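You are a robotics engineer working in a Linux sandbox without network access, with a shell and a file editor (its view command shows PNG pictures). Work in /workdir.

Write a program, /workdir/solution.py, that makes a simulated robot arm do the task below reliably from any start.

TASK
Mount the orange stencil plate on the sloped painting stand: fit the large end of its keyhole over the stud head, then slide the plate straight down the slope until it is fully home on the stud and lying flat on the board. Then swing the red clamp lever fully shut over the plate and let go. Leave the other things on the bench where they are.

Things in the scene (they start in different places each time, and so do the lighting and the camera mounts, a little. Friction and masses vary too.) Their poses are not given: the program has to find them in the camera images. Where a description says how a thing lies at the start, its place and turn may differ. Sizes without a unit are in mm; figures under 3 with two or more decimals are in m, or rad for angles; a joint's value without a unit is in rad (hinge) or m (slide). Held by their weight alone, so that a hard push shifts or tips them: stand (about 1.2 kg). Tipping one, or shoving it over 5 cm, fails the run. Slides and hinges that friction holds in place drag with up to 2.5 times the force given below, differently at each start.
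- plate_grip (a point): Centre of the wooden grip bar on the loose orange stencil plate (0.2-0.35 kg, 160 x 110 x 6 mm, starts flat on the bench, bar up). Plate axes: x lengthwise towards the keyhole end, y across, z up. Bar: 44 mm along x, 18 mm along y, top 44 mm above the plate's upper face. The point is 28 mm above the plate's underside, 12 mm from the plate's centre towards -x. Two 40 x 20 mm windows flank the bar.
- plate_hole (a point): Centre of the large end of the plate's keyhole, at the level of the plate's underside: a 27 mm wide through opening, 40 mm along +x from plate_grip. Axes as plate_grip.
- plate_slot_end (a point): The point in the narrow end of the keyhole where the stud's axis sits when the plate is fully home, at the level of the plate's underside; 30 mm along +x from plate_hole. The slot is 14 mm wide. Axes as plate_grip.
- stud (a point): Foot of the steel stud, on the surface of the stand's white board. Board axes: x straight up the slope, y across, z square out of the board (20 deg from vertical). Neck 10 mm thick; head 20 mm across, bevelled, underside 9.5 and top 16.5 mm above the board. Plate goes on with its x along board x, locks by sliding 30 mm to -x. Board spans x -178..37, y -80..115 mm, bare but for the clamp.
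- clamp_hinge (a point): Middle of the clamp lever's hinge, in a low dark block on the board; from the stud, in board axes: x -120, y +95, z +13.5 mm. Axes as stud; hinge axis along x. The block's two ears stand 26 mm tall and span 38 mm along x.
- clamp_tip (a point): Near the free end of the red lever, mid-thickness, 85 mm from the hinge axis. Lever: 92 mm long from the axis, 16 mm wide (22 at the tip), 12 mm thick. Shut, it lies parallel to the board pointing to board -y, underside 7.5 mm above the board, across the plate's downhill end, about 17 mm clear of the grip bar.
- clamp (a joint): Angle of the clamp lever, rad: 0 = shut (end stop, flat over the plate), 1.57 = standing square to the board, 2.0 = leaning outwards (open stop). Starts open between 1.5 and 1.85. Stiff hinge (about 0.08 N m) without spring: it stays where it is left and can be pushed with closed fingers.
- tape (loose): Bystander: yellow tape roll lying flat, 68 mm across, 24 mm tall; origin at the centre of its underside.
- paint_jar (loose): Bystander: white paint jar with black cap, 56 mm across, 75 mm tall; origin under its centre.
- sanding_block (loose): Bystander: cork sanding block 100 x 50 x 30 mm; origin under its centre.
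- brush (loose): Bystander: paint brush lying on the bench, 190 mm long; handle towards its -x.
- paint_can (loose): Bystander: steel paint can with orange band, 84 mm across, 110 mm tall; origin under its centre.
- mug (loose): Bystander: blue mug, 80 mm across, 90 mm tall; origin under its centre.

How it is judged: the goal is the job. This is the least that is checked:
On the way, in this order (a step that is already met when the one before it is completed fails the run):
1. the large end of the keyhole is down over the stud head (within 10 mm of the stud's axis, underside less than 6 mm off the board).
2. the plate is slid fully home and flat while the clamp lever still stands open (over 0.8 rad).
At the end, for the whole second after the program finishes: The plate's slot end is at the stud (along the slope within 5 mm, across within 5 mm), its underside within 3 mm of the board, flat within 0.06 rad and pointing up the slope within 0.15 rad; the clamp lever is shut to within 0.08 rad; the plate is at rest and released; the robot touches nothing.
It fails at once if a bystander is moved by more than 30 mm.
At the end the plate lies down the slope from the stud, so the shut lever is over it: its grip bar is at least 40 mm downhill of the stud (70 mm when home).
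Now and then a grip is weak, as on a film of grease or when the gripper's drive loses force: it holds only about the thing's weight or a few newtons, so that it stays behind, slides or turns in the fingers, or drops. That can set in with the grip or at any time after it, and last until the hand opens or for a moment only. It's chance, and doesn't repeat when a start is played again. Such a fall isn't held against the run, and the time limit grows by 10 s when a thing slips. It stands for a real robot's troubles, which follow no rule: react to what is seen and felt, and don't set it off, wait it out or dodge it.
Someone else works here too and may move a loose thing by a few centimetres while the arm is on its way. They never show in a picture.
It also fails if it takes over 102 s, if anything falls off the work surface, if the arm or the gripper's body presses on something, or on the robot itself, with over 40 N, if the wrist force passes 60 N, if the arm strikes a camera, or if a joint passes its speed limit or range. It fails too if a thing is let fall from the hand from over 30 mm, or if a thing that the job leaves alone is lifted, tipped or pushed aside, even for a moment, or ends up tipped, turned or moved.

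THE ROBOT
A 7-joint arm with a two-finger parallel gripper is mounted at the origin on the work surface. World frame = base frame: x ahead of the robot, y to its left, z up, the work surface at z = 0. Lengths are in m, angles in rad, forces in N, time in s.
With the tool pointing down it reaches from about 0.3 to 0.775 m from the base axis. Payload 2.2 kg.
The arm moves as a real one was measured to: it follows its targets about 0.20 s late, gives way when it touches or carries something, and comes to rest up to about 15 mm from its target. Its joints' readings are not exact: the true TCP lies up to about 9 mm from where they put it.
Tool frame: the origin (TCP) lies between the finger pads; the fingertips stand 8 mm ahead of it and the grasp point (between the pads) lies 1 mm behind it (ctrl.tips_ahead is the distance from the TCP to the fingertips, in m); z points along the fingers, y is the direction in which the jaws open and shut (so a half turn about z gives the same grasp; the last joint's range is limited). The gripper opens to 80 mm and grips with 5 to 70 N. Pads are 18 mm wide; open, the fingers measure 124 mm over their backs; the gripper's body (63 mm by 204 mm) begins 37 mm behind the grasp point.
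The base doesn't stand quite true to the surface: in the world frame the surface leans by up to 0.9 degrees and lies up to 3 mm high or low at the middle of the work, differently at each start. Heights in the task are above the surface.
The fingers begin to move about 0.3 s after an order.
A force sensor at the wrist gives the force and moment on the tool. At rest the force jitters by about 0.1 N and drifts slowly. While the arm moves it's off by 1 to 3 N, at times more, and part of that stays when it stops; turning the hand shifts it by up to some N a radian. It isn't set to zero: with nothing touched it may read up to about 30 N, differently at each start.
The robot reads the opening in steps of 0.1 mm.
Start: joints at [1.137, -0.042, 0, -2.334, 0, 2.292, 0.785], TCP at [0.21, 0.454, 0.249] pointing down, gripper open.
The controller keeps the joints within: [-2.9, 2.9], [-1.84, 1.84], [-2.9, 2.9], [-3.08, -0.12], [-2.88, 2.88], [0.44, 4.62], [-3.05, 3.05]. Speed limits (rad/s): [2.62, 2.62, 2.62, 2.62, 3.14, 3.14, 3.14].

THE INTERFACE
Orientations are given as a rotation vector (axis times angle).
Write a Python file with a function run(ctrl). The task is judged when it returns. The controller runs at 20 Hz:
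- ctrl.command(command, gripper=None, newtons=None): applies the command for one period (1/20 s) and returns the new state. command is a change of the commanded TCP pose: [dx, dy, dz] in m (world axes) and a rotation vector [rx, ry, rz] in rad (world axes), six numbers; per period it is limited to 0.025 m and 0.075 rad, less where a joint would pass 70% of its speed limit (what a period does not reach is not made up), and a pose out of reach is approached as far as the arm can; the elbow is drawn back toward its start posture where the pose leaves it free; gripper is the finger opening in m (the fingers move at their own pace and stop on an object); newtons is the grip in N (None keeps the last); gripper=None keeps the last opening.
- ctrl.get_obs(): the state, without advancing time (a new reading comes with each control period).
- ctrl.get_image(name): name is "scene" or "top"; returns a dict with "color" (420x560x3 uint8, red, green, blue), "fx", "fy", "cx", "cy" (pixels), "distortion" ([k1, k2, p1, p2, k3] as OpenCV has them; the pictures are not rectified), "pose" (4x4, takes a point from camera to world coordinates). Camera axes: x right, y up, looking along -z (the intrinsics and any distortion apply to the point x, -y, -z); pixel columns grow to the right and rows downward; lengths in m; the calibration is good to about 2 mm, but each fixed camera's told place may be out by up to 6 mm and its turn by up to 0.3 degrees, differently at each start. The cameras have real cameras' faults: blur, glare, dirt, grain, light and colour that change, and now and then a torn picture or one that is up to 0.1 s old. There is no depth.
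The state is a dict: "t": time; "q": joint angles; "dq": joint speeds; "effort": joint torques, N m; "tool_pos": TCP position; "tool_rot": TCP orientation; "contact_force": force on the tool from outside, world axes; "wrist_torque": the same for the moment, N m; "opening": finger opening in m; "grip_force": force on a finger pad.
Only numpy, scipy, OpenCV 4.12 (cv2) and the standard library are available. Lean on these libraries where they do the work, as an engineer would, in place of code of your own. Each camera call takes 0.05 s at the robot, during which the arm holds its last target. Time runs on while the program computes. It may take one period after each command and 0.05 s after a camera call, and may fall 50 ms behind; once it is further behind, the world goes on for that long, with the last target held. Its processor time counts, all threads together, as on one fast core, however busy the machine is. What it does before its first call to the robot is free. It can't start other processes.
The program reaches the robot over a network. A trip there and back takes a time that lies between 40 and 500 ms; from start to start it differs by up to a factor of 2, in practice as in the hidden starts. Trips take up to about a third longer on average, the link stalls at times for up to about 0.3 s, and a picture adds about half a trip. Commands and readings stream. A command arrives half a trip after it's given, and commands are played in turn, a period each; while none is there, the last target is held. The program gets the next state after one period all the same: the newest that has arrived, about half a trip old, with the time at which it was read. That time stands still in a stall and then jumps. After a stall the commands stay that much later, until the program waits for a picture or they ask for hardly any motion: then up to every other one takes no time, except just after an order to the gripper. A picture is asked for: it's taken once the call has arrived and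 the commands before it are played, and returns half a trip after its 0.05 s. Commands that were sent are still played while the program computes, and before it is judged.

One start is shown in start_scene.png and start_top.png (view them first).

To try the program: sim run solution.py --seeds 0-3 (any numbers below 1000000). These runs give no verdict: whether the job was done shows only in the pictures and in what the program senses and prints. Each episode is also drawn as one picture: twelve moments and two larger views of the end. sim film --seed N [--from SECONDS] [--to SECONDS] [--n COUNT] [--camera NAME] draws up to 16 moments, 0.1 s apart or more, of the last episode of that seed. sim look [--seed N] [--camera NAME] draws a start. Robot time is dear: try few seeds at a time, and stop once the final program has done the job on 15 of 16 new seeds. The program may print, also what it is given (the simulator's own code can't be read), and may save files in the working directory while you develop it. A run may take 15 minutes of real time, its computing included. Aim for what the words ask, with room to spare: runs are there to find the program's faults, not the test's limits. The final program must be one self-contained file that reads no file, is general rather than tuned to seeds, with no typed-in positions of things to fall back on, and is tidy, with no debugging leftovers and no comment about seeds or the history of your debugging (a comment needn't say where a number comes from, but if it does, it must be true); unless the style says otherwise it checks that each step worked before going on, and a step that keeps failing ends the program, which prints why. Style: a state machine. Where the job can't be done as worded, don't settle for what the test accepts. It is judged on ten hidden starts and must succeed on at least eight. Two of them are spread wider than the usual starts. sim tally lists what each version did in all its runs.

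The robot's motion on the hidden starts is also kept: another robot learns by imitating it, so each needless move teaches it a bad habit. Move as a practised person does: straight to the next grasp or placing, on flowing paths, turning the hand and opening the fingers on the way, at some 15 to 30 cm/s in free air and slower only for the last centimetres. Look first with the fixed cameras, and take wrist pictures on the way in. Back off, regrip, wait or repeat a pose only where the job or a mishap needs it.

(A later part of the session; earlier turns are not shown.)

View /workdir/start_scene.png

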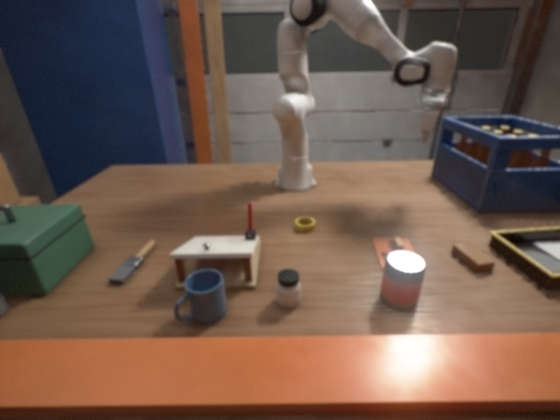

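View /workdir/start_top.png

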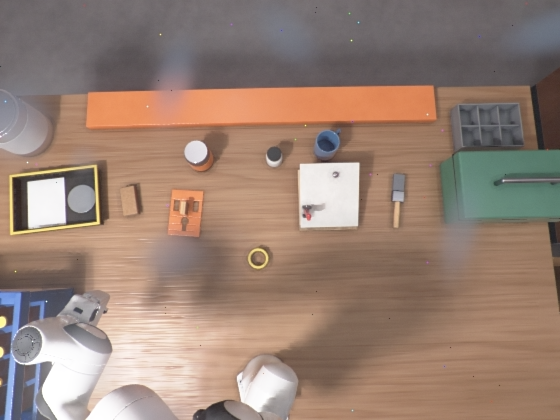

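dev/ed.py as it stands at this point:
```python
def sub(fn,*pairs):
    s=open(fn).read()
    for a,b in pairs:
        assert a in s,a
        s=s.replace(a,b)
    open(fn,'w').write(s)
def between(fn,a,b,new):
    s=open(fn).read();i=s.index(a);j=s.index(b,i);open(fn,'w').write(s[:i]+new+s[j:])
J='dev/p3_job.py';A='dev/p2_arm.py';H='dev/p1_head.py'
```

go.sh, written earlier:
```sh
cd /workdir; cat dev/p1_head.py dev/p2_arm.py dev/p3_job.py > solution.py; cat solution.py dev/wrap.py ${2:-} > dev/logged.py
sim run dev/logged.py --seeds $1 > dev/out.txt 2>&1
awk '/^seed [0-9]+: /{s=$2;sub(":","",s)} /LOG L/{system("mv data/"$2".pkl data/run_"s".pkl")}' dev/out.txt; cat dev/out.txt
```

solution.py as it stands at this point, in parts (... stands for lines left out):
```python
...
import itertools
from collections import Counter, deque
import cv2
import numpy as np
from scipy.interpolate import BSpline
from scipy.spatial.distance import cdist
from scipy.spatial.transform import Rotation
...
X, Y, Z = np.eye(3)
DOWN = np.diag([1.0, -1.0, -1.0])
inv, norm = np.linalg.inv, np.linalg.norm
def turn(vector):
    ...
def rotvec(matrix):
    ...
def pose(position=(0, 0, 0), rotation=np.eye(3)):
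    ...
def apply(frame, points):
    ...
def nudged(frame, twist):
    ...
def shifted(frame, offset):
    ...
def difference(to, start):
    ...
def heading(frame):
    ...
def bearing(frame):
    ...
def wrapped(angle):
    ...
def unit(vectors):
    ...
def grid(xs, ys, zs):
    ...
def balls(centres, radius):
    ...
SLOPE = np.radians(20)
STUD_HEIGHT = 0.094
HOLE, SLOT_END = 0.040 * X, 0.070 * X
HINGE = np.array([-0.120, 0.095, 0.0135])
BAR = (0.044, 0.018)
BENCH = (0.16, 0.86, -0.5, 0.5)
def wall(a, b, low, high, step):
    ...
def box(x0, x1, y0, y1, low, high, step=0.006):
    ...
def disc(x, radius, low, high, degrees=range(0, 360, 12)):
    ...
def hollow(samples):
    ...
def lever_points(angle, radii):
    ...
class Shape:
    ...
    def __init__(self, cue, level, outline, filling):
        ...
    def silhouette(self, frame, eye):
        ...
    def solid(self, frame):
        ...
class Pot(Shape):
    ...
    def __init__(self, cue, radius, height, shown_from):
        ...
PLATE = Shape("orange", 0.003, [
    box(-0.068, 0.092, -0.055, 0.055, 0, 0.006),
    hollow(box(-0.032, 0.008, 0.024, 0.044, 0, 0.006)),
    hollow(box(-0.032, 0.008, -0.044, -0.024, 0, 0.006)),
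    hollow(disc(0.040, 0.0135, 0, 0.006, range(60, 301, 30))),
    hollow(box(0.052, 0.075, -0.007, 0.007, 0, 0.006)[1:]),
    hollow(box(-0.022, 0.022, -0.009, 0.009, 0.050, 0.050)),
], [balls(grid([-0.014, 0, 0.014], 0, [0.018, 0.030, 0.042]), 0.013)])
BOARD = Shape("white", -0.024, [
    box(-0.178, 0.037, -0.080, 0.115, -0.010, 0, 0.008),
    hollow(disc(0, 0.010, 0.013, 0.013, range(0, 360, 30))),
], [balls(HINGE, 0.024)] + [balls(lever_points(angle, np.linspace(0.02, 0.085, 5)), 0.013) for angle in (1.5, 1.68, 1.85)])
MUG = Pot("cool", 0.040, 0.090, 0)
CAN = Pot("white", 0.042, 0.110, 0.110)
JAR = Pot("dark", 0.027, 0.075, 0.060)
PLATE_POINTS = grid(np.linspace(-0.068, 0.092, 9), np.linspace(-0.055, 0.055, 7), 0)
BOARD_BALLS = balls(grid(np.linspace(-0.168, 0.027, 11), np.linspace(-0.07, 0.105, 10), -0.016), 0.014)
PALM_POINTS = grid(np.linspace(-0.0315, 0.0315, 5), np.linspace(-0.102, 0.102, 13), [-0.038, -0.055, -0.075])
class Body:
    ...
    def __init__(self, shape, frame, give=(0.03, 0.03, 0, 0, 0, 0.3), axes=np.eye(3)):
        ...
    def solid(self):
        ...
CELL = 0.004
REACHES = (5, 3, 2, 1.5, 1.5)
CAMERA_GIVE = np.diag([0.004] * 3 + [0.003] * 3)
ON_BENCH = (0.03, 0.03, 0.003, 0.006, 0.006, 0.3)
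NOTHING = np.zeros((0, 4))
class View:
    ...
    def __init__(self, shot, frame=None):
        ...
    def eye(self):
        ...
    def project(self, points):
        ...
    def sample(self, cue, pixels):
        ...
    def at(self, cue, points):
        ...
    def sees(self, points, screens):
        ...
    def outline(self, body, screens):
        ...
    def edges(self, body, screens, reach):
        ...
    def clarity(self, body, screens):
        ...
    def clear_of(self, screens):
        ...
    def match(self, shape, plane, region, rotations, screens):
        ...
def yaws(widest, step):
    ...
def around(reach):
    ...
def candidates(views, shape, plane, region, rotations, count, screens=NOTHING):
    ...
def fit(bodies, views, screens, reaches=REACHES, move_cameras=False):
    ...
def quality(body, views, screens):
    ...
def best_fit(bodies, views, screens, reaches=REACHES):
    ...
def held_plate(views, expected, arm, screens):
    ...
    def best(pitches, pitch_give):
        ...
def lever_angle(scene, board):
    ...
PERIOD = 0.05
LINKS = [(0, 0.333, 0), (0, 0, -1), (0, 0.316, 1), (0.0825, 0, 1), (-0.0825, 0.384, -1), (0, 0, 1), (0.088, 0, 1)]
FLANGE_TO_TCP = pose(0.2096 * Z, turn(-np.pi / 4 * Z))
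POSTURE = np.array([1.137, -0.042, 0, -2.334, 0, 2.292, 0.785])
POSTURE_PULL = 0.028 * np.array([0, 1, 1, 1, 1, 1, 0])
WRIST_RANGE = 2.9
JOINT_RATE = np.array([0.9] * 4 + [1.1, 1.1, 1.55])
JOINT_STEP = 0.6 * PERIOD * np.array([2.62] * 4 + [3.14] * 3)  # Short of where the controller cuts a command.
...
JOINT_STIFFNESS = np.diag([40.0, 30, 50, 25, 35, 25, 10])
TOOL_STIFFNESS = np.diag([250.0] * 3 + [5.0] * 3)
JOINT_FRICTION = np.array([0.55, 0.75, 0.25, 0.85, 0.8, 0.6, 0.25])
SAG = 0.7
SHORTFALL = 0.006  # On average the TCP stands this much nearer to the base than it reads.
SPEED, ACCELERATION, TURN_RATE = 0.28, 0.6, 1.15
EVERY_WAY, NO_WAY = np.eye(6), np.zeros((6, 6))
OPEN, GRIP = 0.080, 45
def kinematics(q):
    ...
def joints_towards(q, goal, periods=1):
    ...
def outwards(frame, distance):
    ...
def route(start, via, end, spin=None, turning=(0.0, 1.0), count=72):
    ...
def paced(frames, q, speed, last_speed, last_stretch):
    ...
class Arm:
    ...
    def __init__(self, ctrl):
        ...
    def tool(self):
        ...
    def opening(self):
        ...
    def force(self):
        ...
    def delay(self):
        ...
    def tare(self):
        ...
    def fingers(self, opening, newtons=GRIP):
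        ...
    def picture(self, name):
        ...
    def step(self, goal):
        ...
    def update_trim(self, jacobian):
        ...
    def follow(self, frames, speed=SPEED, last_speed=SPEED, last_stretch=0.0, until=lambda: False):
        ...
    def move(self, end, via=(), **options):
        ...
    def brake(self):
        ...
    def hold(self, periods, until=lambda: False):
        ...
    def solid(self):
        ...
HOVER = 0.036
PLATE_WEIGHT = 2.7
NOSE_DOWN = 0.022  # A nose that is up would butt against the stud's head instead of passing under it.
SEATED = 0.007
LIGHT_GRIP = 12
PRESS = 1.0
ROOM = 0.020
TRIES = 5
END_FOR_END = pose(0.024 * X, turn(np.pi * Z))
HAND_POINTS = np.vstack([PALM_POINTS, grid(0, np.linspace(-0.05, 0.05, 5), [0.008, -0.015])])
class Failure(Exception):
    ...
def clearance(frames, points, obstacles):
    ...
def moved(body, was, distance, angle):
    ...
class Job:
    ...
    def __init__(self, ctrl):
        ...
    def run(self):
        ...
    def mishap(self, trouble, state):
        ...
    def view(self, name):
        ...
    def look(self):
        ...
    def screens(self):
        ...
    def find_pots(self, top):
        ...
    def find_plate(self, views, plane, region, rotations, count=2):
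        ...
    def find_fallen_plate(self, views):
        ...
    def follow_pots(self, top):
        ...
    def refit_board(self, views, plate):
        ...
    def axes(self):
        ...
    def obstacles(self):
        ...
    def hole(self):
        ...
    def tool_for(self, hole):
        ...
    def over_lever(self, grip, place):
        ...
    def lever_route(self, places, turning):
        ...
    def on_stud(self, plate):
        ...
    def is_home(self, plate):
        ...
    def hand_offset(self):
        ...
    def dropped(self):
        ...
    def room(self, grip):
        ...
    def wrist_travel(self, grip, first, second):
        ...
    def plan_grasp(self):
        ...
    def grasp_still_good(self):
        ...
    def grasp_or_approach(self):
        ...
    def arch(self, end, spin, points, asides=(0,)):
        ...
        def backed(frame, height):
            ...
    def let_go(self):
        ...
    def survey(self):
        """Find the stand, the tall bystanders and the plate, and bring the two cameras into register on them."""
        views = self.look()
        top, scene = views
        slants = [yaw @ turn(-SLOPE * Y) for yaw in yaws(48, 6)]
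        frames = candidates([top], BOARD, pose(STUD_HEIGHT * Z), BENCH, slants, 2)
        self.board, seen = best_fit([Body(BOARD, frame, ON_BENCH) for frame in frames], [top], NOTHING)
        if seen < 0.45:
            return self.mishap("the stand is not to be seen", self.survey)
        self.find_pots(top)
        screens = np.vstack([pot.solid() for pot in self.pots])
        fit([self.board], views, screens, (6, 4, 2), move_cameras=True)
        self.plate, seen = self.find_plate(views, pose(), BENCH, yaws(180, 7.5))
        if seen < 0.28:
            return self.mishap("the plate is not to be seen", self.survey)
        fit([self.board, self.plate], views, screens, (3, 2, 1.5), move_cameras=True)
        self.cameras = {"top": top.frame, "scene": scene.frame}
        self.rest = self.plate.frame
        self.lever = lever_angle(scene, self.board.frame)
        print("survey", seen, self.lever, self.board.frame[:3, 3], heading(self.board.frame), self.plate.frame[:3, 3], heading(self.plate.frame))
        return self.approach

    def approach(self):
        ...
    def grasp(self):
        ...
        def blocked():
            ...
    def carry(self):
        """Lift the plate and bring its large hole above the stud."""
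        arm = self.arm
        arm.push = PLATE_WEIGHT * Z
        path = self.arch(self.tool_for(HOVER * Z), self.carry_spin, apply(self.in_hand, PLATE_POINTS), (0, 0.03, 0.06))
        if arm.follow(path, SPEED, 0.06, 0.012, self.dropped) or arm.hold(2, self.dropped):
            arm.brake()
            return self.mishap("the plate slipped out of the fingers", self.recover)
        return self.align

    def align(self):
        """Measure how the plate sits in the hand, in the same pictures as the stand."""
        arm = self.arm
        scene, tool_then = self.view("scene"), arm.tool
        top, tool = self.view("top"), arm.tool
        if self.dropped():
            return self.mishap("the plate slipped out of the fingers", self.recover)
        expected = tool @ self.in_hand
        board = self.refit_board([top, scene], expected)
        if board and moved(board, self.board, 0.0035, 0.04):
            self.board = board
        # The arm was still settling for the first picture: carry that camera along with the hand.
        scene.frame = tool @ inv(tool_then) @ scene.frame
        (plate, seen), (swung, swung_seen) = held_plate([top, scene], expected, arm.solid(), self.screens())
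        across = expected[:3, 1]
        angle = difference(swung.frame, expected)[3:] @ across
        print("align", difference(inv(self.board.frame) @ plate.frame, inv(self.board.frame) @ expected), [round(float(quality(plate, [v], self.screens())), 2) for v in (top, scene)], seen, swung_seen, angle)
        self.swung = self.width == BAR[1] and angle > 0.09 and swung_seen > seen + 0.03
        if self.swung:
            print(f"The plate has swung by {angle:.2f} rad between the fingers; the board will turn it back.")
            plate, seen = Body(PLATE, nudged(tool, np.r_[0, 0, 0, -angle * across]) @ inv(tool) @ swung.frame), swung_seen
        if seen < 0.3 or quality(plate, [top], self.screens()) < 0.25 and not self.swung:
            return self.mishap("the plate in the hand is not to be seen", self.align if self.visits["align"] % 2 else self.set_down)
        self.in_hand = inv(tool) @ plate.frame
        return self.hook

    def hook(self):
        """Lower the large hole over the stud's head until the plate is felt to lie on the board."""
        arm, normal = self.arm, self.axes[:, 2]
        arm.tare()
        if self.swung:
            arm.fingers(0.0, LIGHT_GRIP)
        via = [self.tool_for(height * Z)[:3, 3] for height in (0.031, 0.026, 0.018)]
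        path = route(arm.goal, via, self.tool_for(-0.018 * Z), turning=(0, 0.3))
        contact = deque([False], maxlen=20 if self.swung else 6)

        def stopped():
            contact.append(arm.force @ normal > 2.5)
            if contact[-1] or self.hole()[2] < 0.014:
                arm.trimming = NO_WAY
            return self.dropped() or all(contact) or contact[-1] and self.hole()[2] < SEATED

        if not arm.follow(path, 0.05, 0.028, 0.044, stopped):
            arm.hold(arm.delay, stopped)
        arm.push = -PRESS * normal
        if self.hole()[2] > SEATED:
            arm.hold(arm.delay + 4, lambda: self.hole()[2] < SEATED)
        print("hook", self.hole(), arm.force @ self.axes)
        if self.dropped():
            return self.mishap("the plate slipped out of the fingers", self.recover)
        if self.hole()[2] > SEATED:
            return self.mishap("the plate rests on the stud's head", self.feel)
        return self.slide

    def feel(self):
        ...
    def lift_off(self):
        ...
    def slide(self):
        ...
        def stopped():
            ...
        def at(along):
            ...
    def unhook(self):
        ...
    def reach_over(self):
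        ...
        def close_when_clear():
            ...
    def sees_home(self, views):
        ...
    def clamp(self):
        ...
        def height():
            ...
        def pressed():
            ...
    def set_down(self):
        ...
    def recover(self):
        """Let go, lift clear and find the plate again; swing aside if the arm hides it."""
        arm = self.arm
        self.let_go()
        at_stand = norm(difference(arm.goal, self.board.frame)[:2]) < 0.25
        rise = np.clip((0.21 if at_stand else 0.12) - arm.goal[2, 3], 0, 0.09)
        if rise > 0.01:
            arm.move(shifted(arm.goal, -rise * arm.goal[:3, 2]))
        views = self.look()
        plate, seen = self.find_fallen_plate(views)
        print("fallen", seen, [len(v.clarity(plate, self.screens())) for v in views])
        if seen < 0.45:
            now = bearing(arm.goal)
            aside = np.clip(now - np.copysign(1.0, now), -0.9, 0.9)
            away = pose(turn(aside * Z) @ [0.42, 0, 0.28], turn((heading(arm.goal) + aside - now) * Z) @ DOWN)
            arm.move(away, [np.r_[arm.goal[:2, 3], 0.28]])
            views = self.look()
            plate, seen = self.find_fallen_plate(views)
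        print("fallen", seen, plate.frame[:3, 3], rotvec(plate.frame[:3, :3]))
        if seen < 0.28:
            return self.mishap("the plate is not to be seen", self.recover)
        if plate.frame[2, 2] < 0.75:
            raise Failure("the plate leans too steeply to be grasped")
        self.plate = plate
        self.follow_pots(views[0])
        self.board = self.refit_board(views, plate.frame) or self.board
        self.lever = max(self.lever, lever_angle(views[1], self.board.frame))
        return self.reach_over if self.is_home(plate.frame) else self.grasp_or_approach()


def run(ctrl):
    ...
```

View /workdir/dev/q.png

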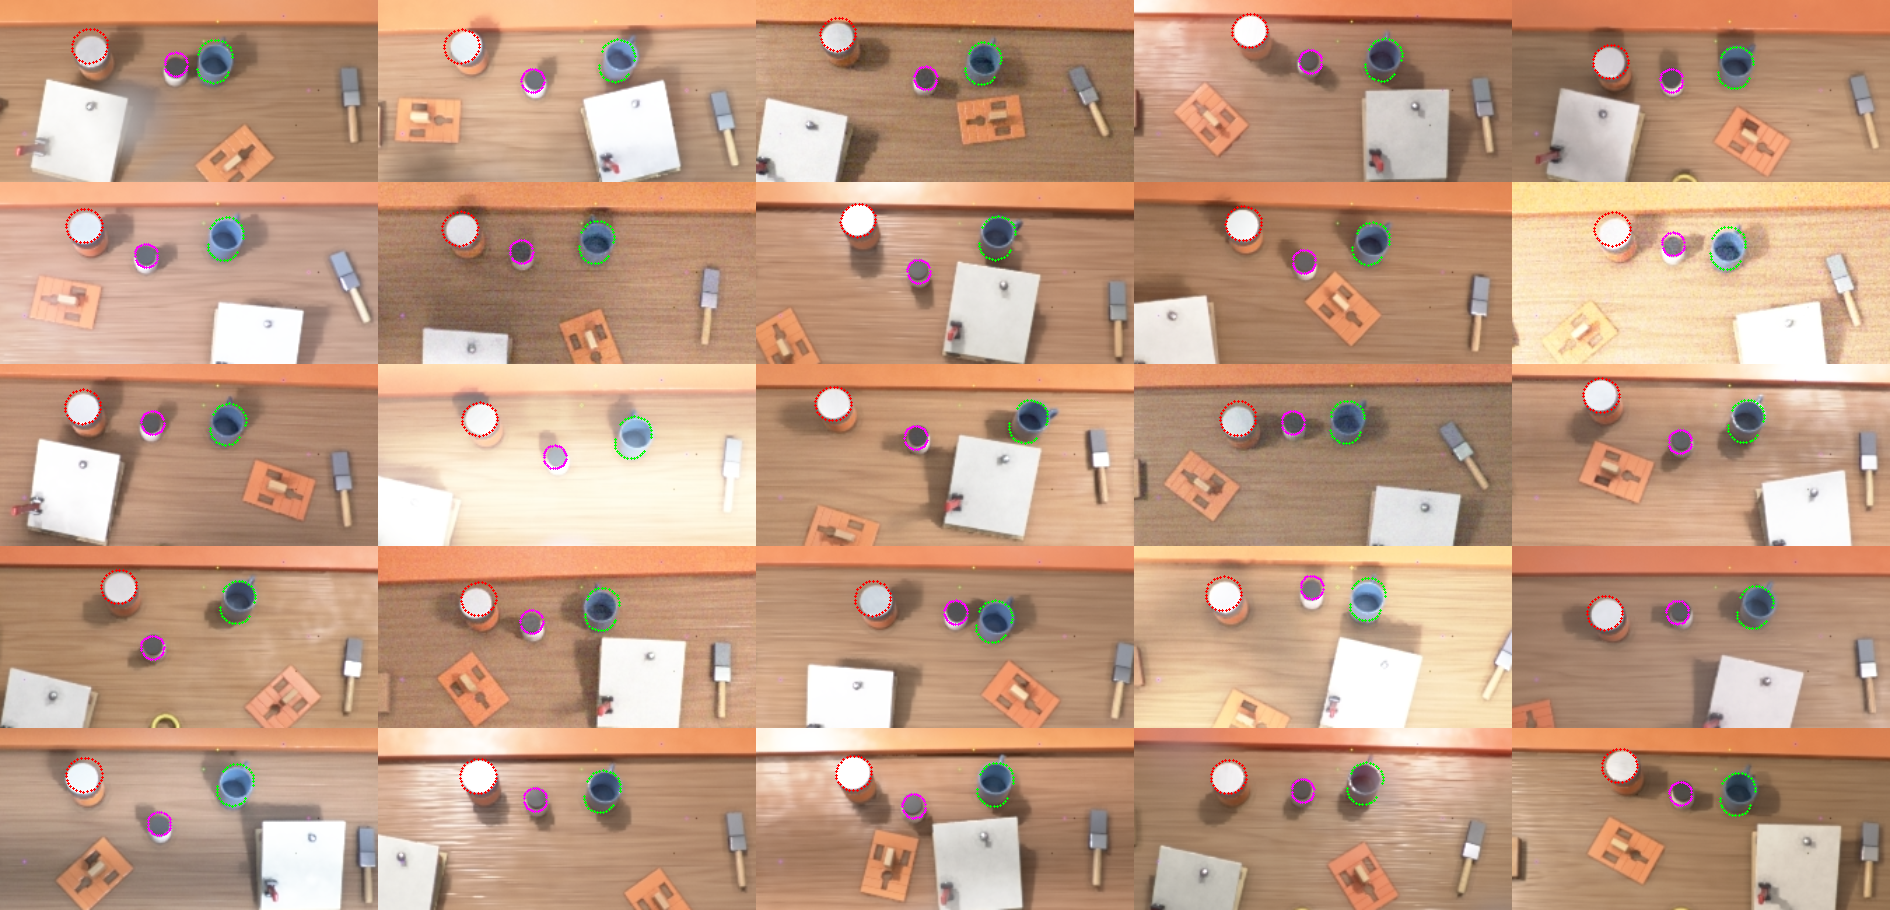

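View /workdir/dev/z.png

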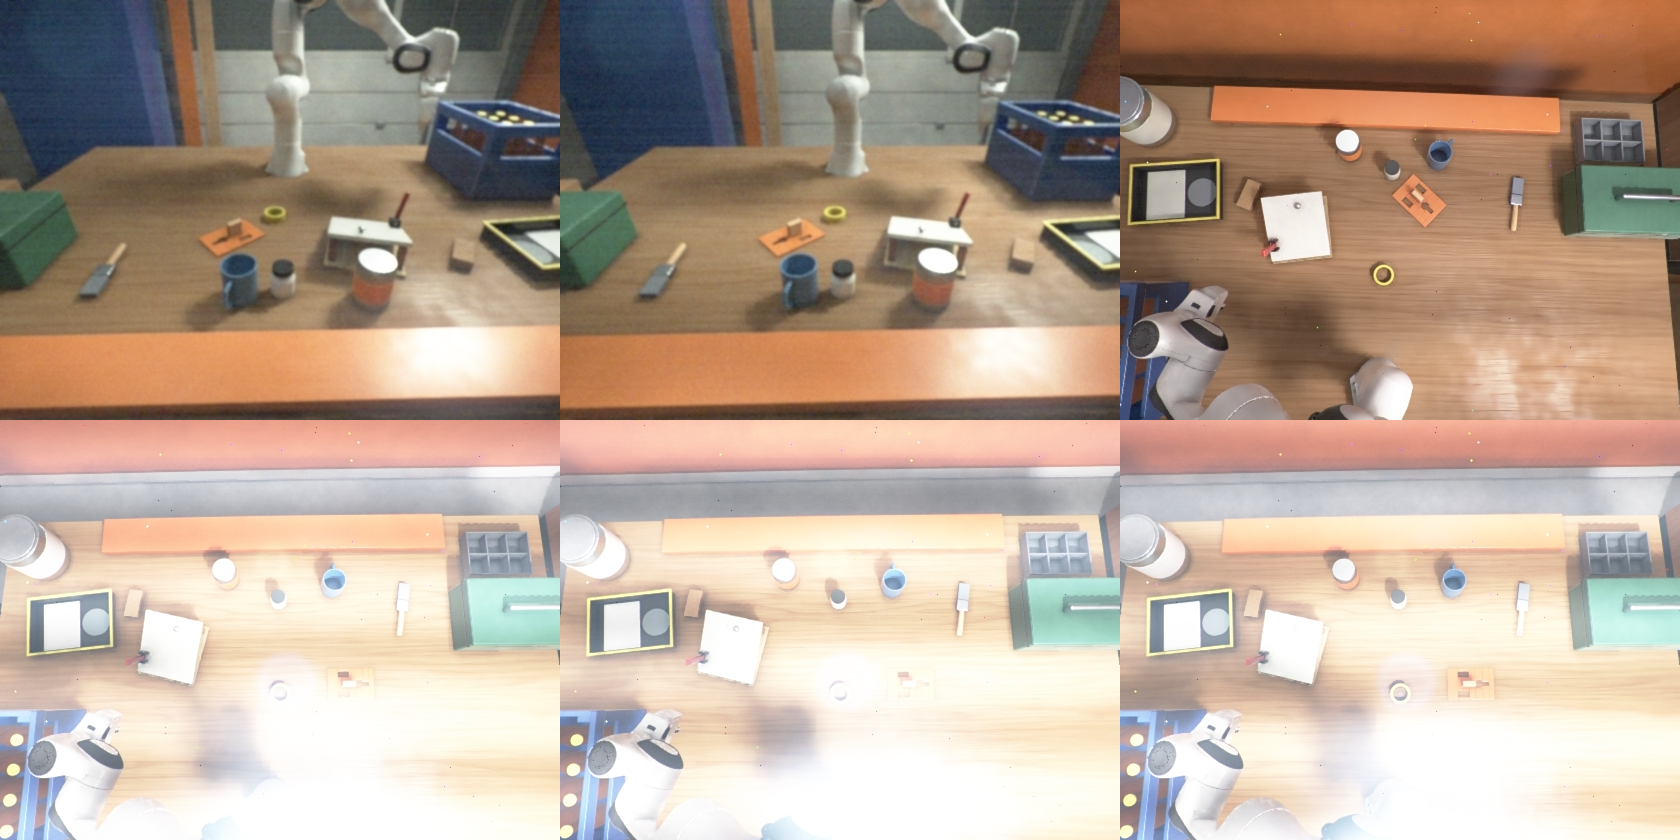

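```bash
cd /workdir; python - <<'E'
import sys;sys.path.insert(0,'dev')
from ed import *
sub(J,("""        if seen < 0.45:
            return self.mishap("the stand""","""        if seen < 0.45 - doubt:
            return self.mishap("the stand"""),
("""        if seen < 0.28:
            return self.mishap("the plate is not to be seen", self.survey)""","""        if seen < 0.3 - doubt:
            return self.mishap("the plate is not to be seen", self.survey)"""),
("        top, scene = views\n","        top, scene = views\n        doubt = 0.03 * (self.visits[\"survey\"] - 1)  # Under lasting glare a fainter outline has to do.\n"),
("""        if seen < 0.3 or quality(plate, [top], self.screens()) < 0.25 and not self.swung:
            return self.mishap("the plate in the hand is not to be seen", self.align if self.visits["align"] % 2 else self.set_down)
""","""        if min(seen, from_above) < 0.3 and self.trouble != UNCLEAR:
            return self.mishap(UNCLEAR, self.align)
        if seen < 0.2:
            return self.mishap("the plate does not sit in the hand as it was grasped", self.set_down)
"""),
("        across = expected[:3, 1]\n","        from_above = max(quality(body, [top], self.screens()) for body in (plate, swung))\n        across = expected[:3, 1]\n"),
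("TRIES = 5\n","TRIES = 5\nUNCLEAR = \"the plate in the hand is not clear in the pictures\"\n"))
E
cat > dev/inj_base.py <<'E'

_carry, _al, _sl, _st, _dr = Job.carry, Job.align, Job.slide, Arm.step, Job.dropped
INJ = {'n': None}
def _fire(arm):
    print('INJECT drop', arm.goal[:3, 3]); arm.fingers(JOB[0].width + 0.012); INJ['n'] = 0
def _st2(self, goal):
    j = JOB[0]; state = LOG['ev'][-1][0]
    if INJ['n'] is None and TRIGGER(j, state, goal): _fire(self)
    elif INJ['n'] is not None: INJ['n'] += 1
    _st(self, goal)
Arm.step = _st2
Job.dropped = lambda self: _dr(self) or (INJ['n'] is not None and INJ['n'] > 13 and self.visits['recover'] == 0)
def dist(j, goal): return norm(difference(goal, j.board.frame)[:2])
E
mk(){ { cat dev/inj_base.py; echo "TRIGGER = lambda j, state, goal: $2"; } > dev/inj_$1.py; }
mk a "state=='carry' and goal[2,3]>0.14"
mk b "state=='carry' and dist(j,goal)<0.16"
mk c "state=='hook'"
F='^    (seen|LOG|board|arch|second|grasped|survey|align|home)|drawn|printed|^[0-9]+ run'
bash dev/go.sh 25-26 dev/inj_a.py | grep -v -E "$F" | cut -c1-170; bash dev/go.sh 27-29 dev/inj_b.py | grep -v -E "$F"| cut -c1-170;  bash dev/go.sh 30 dev/inj_c.py | grep -v -E "$F"| cut -c1-170; ls -t pics | head -6
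```

```text
seed 25: ran (31.79 s, 1.69 s of it while the program computed)
  peaks (forces smoothed over 0.04 s; joint_speed as a share of its limit): {'wrist_N': 11.78, 'joint_speed': 0.5}
    > 0.0 survey
    > 0.7 approach
    grasp 0 -0.09658249487507486 -1.1054018894329838 0.06822406758913468 1.4761087190173348
    > 6.3 grasp
    > 8.5 carry
    INJECT drop [ 0.5799 -0.3528  0.1336]
    10.1 s: the plate slipped out of the fingers
    > 10.1 recover
    fallen 0.6853641903114915 [108, 108]
    fallen 0.6853641903114915 [ 0.5885 -0.3088  0.0044] [ 0.0008 -0.0024  0.8713]
    grasp 0 0.25367174862899233 -0.9369602416549232 0.04162115275641383 1.4818073988623695
    > 11.4 approach
    grasp 0 0.25367174862899233 -0.9369602416549232 0.04162115275641383 1.4818073988623695
    > 14.4 grasp
    > 16.4 carry
    > 19.7 align
    > 20.5 hook
    hook [0.0021 0.0004 0.0012] [-1.0885 -0.1791  3.2773]
    > 22.5 slide
    slide True [-0.0316  0.0017 -0.0007] [2.9292 0.3082 3.4238] [-0.7  1.   0.3 -0.5 -0.8]
    > 24.8 reach_over
    > 27.1 clamp
    clamp True [-0.1192  0.0211  0.0345] [-1.4459 -1.28    7.5694]
    lever 0.04000000000000001
    The plate is home and the lever is shut.
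seed 26: ran (35.1 s, 2.03 s of it while the program computed)
  peaks (forces smoothed over 0.04 s; joint_speed as a share of its limit): {'wrist_N': 18.54, 'joint_speed': 0.36}
    > 0.0 survey
    > 0.8 approach
    grasp 0 -1.2622261333685167 3.370449502459525 0.16385958415261176 1.916892335953964
    > 6.5 grasp
    > 8.6 carry
    INJECT drop [ 0.4958 -0.2949  0.1369]
    10.2 s: the plate slipped out of the fingers
    > 10.2 recover
    fallen 0.7182848474407544 [34, 110]
    fallen 0.7182848474407544 [ 0.5228 -0.2281 -0.0045] [ 0.0031 -0.0003 -2.9818]
    grasp 0 -0.6466341925269425 3.0832954370305607 0.14908028417081434 1.9083397994192357
    > 11.6 approach
    grasp 0 -0.6466341925269425 3.0832954370305607 0.14908028417081434 1.9083397994192357
    > 14.8 grasp
    > 16.9 carry
    > 21.1 align
    > 22.1 hook
    hook [ 0.0002  0.0005 -0.0054] [-0.6407  0.0822  3.754 ]
    > 24.4 slide
    slide True [-0.0319  0.0013 -0.006 ] [4.2189 0.1976 4.891 ] [0.1 0.7 0.5 0.5]
    > 27.0 reach_over
    > 29.5 clamp
    clamp True [-0.1185  0.0238  0.03  ] [-1.3378  0.4029  8.5383]
    lever -0.01999999999999999
    The plate is home and the lever is shut.
seed 27: ran (31.04 s, 1.93 s of it while the program computed)
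  peaks (forces smoothed over 0.04 s; joint_speed as a share of its limit): {'wrist_N': 14.04, 'joint_speed': 0.49}; upsets: ['plate was moved 32 mm at 3.3 s']
    > 0.0 survey
    > 0.7 approach
    grasp 0 1.4725286533803006 -2.6988567631977536 0.04684663675063709 1.7934948297100481
    5.0 s: the plate has been moved
    > 5.0 grasp
    > 7.0 carry
    INJECT drop [ 0.5586 -0.0188  0.2212]
    9.9 s: the plate slipped out of the fingers
    > 9.9 recover
    fallen 0.7557221435993251 [73, 134]
    fallen 0.7557221435993251 [0.5408 0.0581 0.0042] [ 0.0015 -0.0048  0.0354]
    grasp 0 -0.13670792589086922 -0.12869225700499065 0.017883573637262715 0.8719087104424353
    > 11.1 approach
    grasp 0 -0.13670792589086922 -0.12869225700499065 0.017883573637262715 0.8719087104424353
    > 14.2 grasp
    > 16.2 carry
    > 18.9 align
    > 19.8 hook
    hook [ 0.0009 -0.0006  0.0016] [-0.4312  0.5218  3.2179]
    > 21.7 slide
    slide True [-0.0312 -0.001   0.0006] [2.8269 0.7894 3.1313] [ 0.8  1.   0.2 -0.2]
    > 23.8 reach_over
    > 26.0 clamp
    clamp True [-0.1206  0.0223  0.0348] [-2.5114  1.845   9.7351]
    lever 0.020000000000000018
    The plate is home and the lever is shut.
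seed 28: ran (33.63 s, 1.85 s of it while the program computed)
  peaks (forces smoothed over 0.04 s; joint_speed as a share of its limit): {'wrist_N': 12.53, 'joint_speed': 0.32}
    > 0.0 survey
    > 0.7 approach
    grasp 0 -0.9943639772155151 2.7703107936964644 0.18401997004193932 1.4324010971896544
    > 5.9 grasp
    > 7.9 carry
    INJECT drop [0.5746 0.1283 0.191 ]
    11.9 s: the plate slipped out of the fingers
    > 11.9 recover
    fallen 0.7617420021446645 [139, 126]
    fallen 0.7617420021446645 [0.4655 0.1223 0.0033] [ 0.0009  0.0003 -0.6163]
    grasp 0 -0.38725922897342535 0.38915140577190144 0.031161938655658937 1.508596322259604
    > 13.8 approach
    grasp 0 -0.38725922897342535 0.38915140577190144 0.031161938655658937 1.508596322259604
    > 17.0 grasp
    > 19.0 carry
    > 21.2 align
    > 22.0 hook
    hook [ 0.0006 -0.0002  0.0004] [-0.5907 -0.3371  2.5213]
    > 23.9 slide
    slide True [-0.0318  0.0019 -0.001 ] [3.5712 0.2915 3.6385] [ 1.5  1.4  0.1 -0.2]
    > 26.3 reach_over
    > 28.6 clamp
    clamp True [-0.1189  0.0245  0.0345] [0.1136 0.1576 8.4683]
    lever 1.3877787807814457e-17
    The plate is home and the lever is shut.
seed 29: ran (34.55 s, 1.99 s of it while the program computed)
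  peaks (forces smoothed over 0.04 s; joint_speed as a share of its limit): {'wrist_N': 12.86, 'joint_speed': 0.51}
    > 0.0 survey
    > 0.6 approach
    grasp 0 1.481975058375693 -2.7320045278153495 0.13894731472908714 2.7107160206206378
    > 6.0 grasp
    > 8.0 carry
    INJECT drop [0.5786 0.0962 0.1863]
    12.0 s: the plate slipped out of the fingers
    > 12.0 recover
    fallen 0.7376176924234086 [137, 135]
    fallen 0.7376176924234086 [0.5835 0.0936 0.0018] [-0.0003 -0.0041 -0.1739]
    grasp 1 1.5113385748531458 0.06160239715460403 0.042177324533823245 1.5122732405999217
    > 13.9 approach
    grasp 1 1.5113385748531458 0.06160239715460403 0.042177324533823245 1.5122732405999217
    > 17.6 grasp
    > 19.5 carry
    > 22.9 align
    > 23.6 hook
    hook [0.0011 0.0006 0.0026] [-0.5656 -0.5225  3.8255]
    > 25.3 slide
    slide True [-0.0326  0.0019  0.0016] [4.5053 0.4276 1.9747] [1.4 3.5 2.4 1.4 0.5]
    > 27.7 reach_over
    > 29.8 clamp
    clamp True [-0.1186  0.0215  0.0342] [ 0.0998 -0.427   7.3451]
    lever 1.3877787807814457e-17
    The plate is home and the lever is shut.
seed 30: ran (25.52 s, 1.7 s of it while the program computed)
  peaks (forces smoothed over 0.04 s; joint_speed as a share of its limit): {'wrist_N': 16.29, 'joint_speed': 0.5}
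    > 0.0 survey
    > 0.9 approach
    grasp 0 1.1012627564023072 -2.186791564798022 0.1333441249859159 2.0799500276042915
    > 5.9 grasp
    > 8.1 carry
    > 11.8 align
    > 13.0 hook
    INJECT drop [0.5562 0.2678 0.1467]
    hook [-0.0028 -0.0028  0.0093] [ 1.6707 -0.0198  2.5844]
    14.7 s: the plate slipped out of the fingers
    > 14.7 recover
    fallen 0.6321574193572851 [42, 122]
    fallen 0.6321574193572851 [0.5463 0.2645 0.0672] [-0.0003 -0.3534  0.0692]
    > 17.1 reach_over
    > 20.1 clamp
    clamp True [-0.1202  0.0192  0.0323] [-1.914  -1.2694  8.2675]
    lever 0.020000000000000018
    The plate is home and the lever is shut.
film_53_30.png
film_52_29.png
film_52_28.png
film_52_27.png
film_49_26.png
film_49_25.png
```

```bash
cd /workdir; mk(){ { cat dev/inj_base.py; echo "TRIGGER = lambda j, state, goal: $2"; } > dev/inj_$1.py; }
mk h "state=='carry' and dist(j,goal)<0.085"
cat > dev/inj_d.py <<'E'

_hk = Job.hook
def hook(self):
    if self.visits['hook'] == 1:
        a = np.random.default_rng().uniform(0, 6.28); print('INJECT error', a)
        self.in_hand = self.in_hand @ pose([0.009 * np.cos(a), 0.009 * np.sin(a), 0])
    return _hk(self)
Job.hook = hook
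E
cat > dev/inj_f.py <<'E'

_gr, _ca = Job.grasp, Job.carry
def grasp(self):
    if self.visits['grasp'] == 1:
        keep = self.grip; self.grip = shifted(keep, -0.014 * X); r = _gr(self); self.grip = keep; self.in_hand[:3, 3] = inv(keep)[:3, 3]; return r
    return _gr(self)
def carry(self):
    if self.visits['carry'] == 1: self.arm.fingers(0.0, 5)
    r = _ca(self); self.arm.fingers(0.0); self.arm.hold(1); return r
Job.grasp, Job.carry = grasp, carry
E
F='^    (seen|LOG|board|arch|second|grasped|survey|home|grasp )|drawn|printed|^[0-9]+ run'
bash dev/go.sh 31-32 dev/inj_h.py | grep -v -E "$F" | cut -c1-170; bash dev/go.sh 33-35 dev/inj_d.py | grep -v -E "$F"| cut -c1-170;  bash dev/go.sh 36 dev/inj_f.py | grep -v -E "$F"| cut -c1-170
```

```text
seed 31: ran (39.48 s, 2.52 s of it while the program computed)
  peaks (forces smoothed over 0.04 s; joint_speed as a share of its limit): {'wrist_N': 16.96, 'joint_speed': 0.49}; upsets: ['plate was moved 18 mm at 3.8 s']
    > 0.0 survey
    > 0.9 approach
    5.5 s: the plate has been moved
    > 5.5 grasp
    > 7.7 carry
    INJECT drop [ 0.5167 -0.2402  0.2   ]
    11.0 s: the plate slipped out of the fingers
    > 11.0 recover
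    fallen 0.4056712139603799 [43, 95]
    fallen 0.6586275138788348 [ 0.2467 -0.3309 -0.    ] [-0.0012 -0.0009 -0.1653]
    > 17.8 approach
    > 22.3 grasp
    > 24.4 carry
    > 26.7 align
    align [-0.0057  0.0045 -0.0062 -0.0031  0.024   0.0187] [0.65, 0.39] 0.4860883518064813 0.6075128430198911 0.1670368685140889
    The plate has swung by 0.17 rad between the fingers; the board will turn it back.
    > 27.8 hook
    hook [ 0.0002 -0.0002  0.0038] [-0.8391 -0.0221  2.541 ]
    > 29.8 slide
    slide True [-0.027  -0.0013  0.0002] [ 2.9752 -0.7495  2.7747] [-0.8 -0.3  0.1]
    > 31.7 reach_over
    > 34.1 clamp
    clamp True [-0.1211  0.0221  0.0296] [-1.5815  2.4899  7.1379]
    lever -0.1
    The plate is home and the lever is shut.
seed 32: ran (35.13 s, 2.13 s of it while the program computed)
  peaks (forces smoothed over 0.04 s; joint_speed as a share of its limit): {'wrist_N': 14.05, 'joint_speed': 0.49}
    > 0.0 survey
    > 0.8 approach
    > 5.0 grasp
    > 7.1 carry
    INJECT drop [ 0.5626 -0.1774  0.2813]
    11.7 s: the plate slipped out of the fingers
    > 11.7 recover
    fallen 0.46256803129841173 [39, 88]
    fallen 0.46256803129841173 [ 0.3035 -0.2212  0.0014] [ 0.0003 -0.0019 -0.1857]
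    > 14.0 approach
    17.6 s: the plate has been moved
    > 17.6 grasp
    > 19.7 carry
    > 21.9 align
    align [-0.0005  0.0071 -0.0071  0.0019 -0.0114 -0.0257] [0.74, 0.51] 0.6061607696031501 0.599632842244461 -0.03783657150597559
    > 23.0 hook
    hook [0.0004 0.0002 0.0007] [-0.5369 -0.1083  2.8334]
    > 25.0 slide
    slide True [-0.0309 -0.0013 -0.0006] [ 3.2114 -0.5819  3.4092] [ 0.1  0.6  0.5 -0.2]
    > 27.4 reach_over
    > 30.0 clamp
    clamp True [-0.1216  0.0217  0.0313] [-2.5225  1.181   7.4415]
    lever 1.3877787807814457e-17
    The plate is home and the lever is shut.
seed 33: ran (23.58 s, 1.01 s of it while the program computed)
  peaks (forces smoothed over 0.04 s; joint_speed as a share of its limit): {'wrist_N': 15.73, 'joint_speed': 0.5}; upsets: ['plate was moved 18 mm at 3.2 s']
    > 0.0 survey
    > 0.7 approach
    4.5 s: the plate has been moved
    > 4.5 grasp
    > 6.5 carry
    > 10.6 align
    align [-0.0014  0.0018  0.0004  0.0049  0.0116  0.0124] [0.75, 0.44] 0.5581166766078535 0.5583125826344607 0.027974031772826185
    INJECT error 5.58734570008108
    > 11.4 hook
    hook [ 0.0023 -0.0035 -0.0036] [-0.1634 -0.7297  3.6367]
    > 13.6 slide
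    slide True [-0.0242 -0.005  -0.0008] [ 8.4909 -0.1626  5.2566] [0.1 0.4 0.3 0.2 3.3 4.9 5.2 5.5 5.7 6.1 6.5 6.9 7.1]
    > 16.2 reach_over
    > 18.6 clamp
    clamp True [-0.1201  0.0245  0.0295] [-2.5627  0.64    7.5918]
    lever -0.06
    The plate is home and the lever is shut.
seed 34: ran (25.9 s, 0.82 s of it while the program computed)
  peaks (forces smoothed over 0.04 s; joint_speed as a share of its limit): {'wrist_N': 20.28, 'joint_speed': 0.49}
    > 0.0 survey
    > 0.8 approach
    > 6.1 grasp
    > 8.2 carry
    > 11.9 align
    align [-0.0012 -0.0049 -0.0073 -0.0054 -0.0034  0.005 ] [0.77, 0.48] 0.6039386954071013 0.6040919848784426 -0.01026325144122366
    INJECT error 4.819859089871076
    > 12.9 hook
    hook [ 0.0005 -0.0029  0.0007] [-0.2899 -0.5484  2.5548]
    > 15.0 slide
    slide True [-0.0323 -0.0051 -0.0005] [ 5.2179 -0.4606  1.6835] [3.4 2.3 1.3 0.9]
    > 17.4 reach_over
    > 20.3 clamp
    clamp True [-0.1184  0.0218  0.0311] [-1.0705 -0.7006  9.4977]
    lever 0.04000000000000001
    The plate is home and the lever is shut.
seed 35: ran (28.97 s, 0.8 s of it while the program computed)
  peaks (forces smoothed over 0.04 s; joint_speed as a share of its limit): {'wrist_N': 18.21, 'joint_speed': 0.49}; upsets: ['plate was moved 22 mm at 2.7 s']
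    > 0.0 survey
    > 0.8 approach
    4.8 s: the plate has been moved
    > 4.8 grasp
    > 6.8 carry
    > 10.6 align
    align [-0.0049 -0.0008 -0.0009 -0.0019  0.024   0.0177] [0.64, 0.39] 0.4704319777149118 0.4414664455655172 0.06804054103220408
    INJECT error 2.9865223537695624
    > 11.6 hook
    hook [ 0.0024 -0.0032  0.0106] [-1.7085  3.5053 18.7721]
    14.3 s: the plate rests on the stud's head
    > 14.3 feel
    > 18.5 slide
    slide True [-0.039  -0.0021 -0.005 ] [4.143  1.0742 3.4537] [-0.2  0.   1.5  3.3  2.5  2.1]
    > 21.4 reach_over
    > 23.9 clamp
    clamp True [-0.1228  0.0227  0.03  ] [-1.8238  4.2888  8.0363]
    lever -0.1
    The plate is home and the lever is shut.
seed 36: ran (26.14 s, 1.06 s of it while the program computed)
  peaks (forces smoothed over 0.04 s; joint_speed as a share of its limit): {'wrist_N': 22.3, 'joint_speed': 0.34}
    > 0.0 survey
    > 0.9 approach
    > 6.6 grasp
    > 8.8 carry
    > 12.2 align
    align [ 0.0214  0.0026 -0.0071 -0.0048 -0.0053  0.0005] [0.78, 0.51] 0.6356733906661874 0.6355066646132016 -0.006574180718196344
    > 13.5 hook
    hook [0.0004 0.0002 0.0005] [-1.4427 -0.6153  3.9143]
    > 15.9 slide
    slide True [-0.0332  0.0021 -0.0009] [2.4009 0.3978 2.5483] [-0.4 -0.2  0.  -0.2]
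    > 18.2 reach_over
    > 20.8 clamp
    clamp True [-0.1201  0.0193  0.0335] [-1.2774 -2.6722  8.4572]
    lever 1.3877787807814457e-17
    The plate is home and the lever is shut.
```

```bash
cd /workdir; python - <<'E'
import sys;sys.path.insert(0,'dev')
from ed import *
sub(J,("(0, 0.03, 0.06))","(0, 0.03, 0.06, 0.09))"),
("""        if self.hole()[2] > SEATED:
            arm.hold(arm.delay + 4, lambda: self.hole()[2] < SEATED)
        print""","""        if self.hole()[2] > SEATED:  # A light, steady push lets the head's bevel guide the hole.
            arm.move(self.tool_for((self.hole()[2] - 0.008) * Z), speed=0.04)
            arm.hold(arm.delay, lambda: self.hole()[2] < SEATED)
        print"""))
E
python - <<'E'
import pickle,glob,sys;sys.path.insert(0,'.')
from solution import *
d=pickle.load(open(sorted(glob.glob('data/g_*'))[0],'rb'));out=[]
for n in('top','scene'):
    v=View(d[n][0]);im=np.ascontiguousarray(d[n][0]['color'][...,::-1]);im=cv2.resize(im,None,fx=1.6,fy=1.6)
    for z,c in ((0,(0,255,0)),(.2,(0,0,255))):
        for p in grid([.1,.2,.3],[.5,.6,.7],z):
            u=tuple((v.project(p[None])[0][0]*1.6).astype(int));cv2.circle(im,u,3,c,-1);cv2.putText(im,'%.1f,%.1f'%(p[0],p[1]),u,0,.35,c)
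    out.append(im)
cv2.imwrite('dev/q.png',np.hstack(out))
E
cat > dev/inj_i.py <<'E'

_hk = Job.hook
def hook(self):
    if self.visits['hook'] <= 2:
        print('INJECT error'); self.in_hand = self.in_hand @ pose([0.0, 0.022, 0])
    return _hk(self)
Job.hook = hook
E
cat > dev/inj_e.py <<'E'

_room = Job.room
Job.room = lambda self, grip: _room(self, grip) if abs(grip[0, 1]) > 0.5 else 0.001
E
F='^    (seen|LOG|board|arch|second|grasped|survey|home|grasp )|drawn|printed|^[0-9]+ run'
bash dev/go.sh 37 dev/inj_i.py | grep -v -E "$F" | cut -c1-170; bash dev/go.sh 38-40 dev/inj_e.py | grep -v -E "$F|> "| cut -c1-170
```

View /workdir/dev/q.png

```text
seed 37: ran (69.19 s, 2.32 s of it while the program computed)
  peaks (forces smoothed over 0.04 s; joint_speed as a share of its limit): {'wrist_N': 25.21, 'joint_speed': 0.49}
    > 0.0 survey
    > 0.9 approach
    5.4 s: the plate has been moved
    > 5.4 grasp
    > 7.6 carry
    > 11.4 align
    align [ 0.0085  0.0075 -0.0028  0.0094 -0.0066 -0.0177] [0.66, 0.45] 0.5350206686915749 0.5353423746342535 -0.008768864777874861
    INJECT error
    > 12.5 hook
    hook [ 0.0044 -0.0023  0.0112] [ 1.2245 -0.0439  9.0652]
    16.0 s: the plate rests on the stud's head
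    > 16.0 feel
    21.6 s: the hole did not find the stud
    > 21.6 lift_off
    > 22.6 align
    align [ 0.0004 -0.0232  0.0002  0.0045 -0.0012  0.0032] [0.68, 0.44] 0.5342353058037473 0.5338697490992499 -0.0015129198087858087
    INJECT error
    > 23.6 hook
    hook [ 0.0046 -0.0028  0.0114] [1.8273 1.0145 9.9117]
    26.8 s: the plate rests on the stud's head
    > 26.8 feel
    32.4 s: the hole did not find the stud
    > 32.4 lift_off
    > 33.4 set_down
    > 40.2 recover
    fallen 0.6059298779077592 [48, 126]
    fallen 0.6059298779077592 [ 0.442   0.3177 -0.0096] [-0.0003  0.0012 -0.7855]
    > 42.6 grasp
    > 45.8 carry
    > 49.4 align
    align [ 0.0116  0.0072 -0.0017  0.008  -0.0031 -0.0122] [0.66, 0.46] 0.5435411363780135 0.542326606298394 -0.0023073266140029506
    > 50.5 hook
    hook [ 0.0005  0.0002 -0.0035] [-0.3842  0.855   2.604 ]
    > 52.8 slide
    slide True [-0.0284 -0.0035 -0.0038] [ 3.4186 -0.5942  5.382 ] [-0.3  0.   0.4  0.1]
    > 54.8 reach_over
    > 57.1 clamp
    clamp False [-0.1159  0.0165  0.0302] [-0.1836  1.0929  1.5975]
    lever -0.1
    62.0 s: the lever stands at -0.10 rad
    > 62.0 reach_over
    > 64.1 clamp
    clamp True [-0.1241  0.0212  0.036 ] [-1.784   2.1958  9.1549]
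    lever -0.1
    The plate is home and the lever is shut.
seed 38: ran (22.68 s, 0.88 s of it while the program computed)
  peaks (forces smoothed over 0.04 s; joint_speed as a share of its limit): {'wrist_N': 12.81, 'joint_speed': 0.35}; upsets: ['plate was moved 34 mm at 3.9 s']
    5.5 s: the plate has been moved
    align [ 0.0027 -0.0062 -0.0046  0.0047 -0.0084  0.0175] [0.66, 0.53] 0.6037793944365957 0.6043474519430808 -0.01232722684682992
    hook [ 0.0005 -0.0004  0.0024] [-1.1223 -0.3085  2.8546]
    slide True [-0.0323  0.0009  0.0017] [2.9347 0.7432 3.3661] [ 0.2 -0.1  0.1 -0. ]
    clamp True [-0.1199  0.0185  0.0314] [-1.3713 -2.8291  7.7892]
    lever -0.01999999999999999
    The plate is home and the lever is shut.
seed 39: ran (23.33 s, 0.87 s of it while the program computed)
  peaks (forces smoothed over 0.04 s; joint_speed as a share of its limit): {'wrist_N': 12.97, 'joint_speed': 0.34}
    align [ 0.0036  0.0038 -0.0053 -0.0037  0.0039  0.0014] [0.54, 0.48] 0.5223970441457161 0.5372893335892013 0.022622418532959494
    hook [ 0.0015 -0.      0.0022] [-0.2413 -0.1771  3.127 ]
    slide True [-0.0314 -0.0006  0.0019] [3.2001 0.3607 4.7621] [0.1 0.3 0.3 0.2]
    clamp True [-0.122   0.0208  0.0345] [-2.3335  1.8238  7.701 ]
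    lever -0.039999999999999994
    The plate is home and the lever is shut.
seed 40: ran (21.99 s, 0.99 s of it while the program computed)
  peaks (forces smoothed over 0.04 s; joint_speed as a share of its limit): {'wrist_N': 12.61, 'joint_speed': 0.36}
    align [-0.0144 -0.0001 -0.0034  0.0049  0.0046  0.0162] [0.56, 0.51] 0.5557590435880702 0.5585064650928357 0.011400102832615916
    hook [ 0.0008 -0.0008 -0.0049] [-0.7251  0.1396  3.6702]
    slide True [-0.031  -0.0024 -0.0119] [ 2.3967 -0.555   1.1996] [-0.3 -0.4  0.3  0.1]
    clamp True [-0.1216  0.0227  0.0316] [-1.5282  0.6859  7.2632]
    lever -0.06
    The plate is home and the lever is shut.
```

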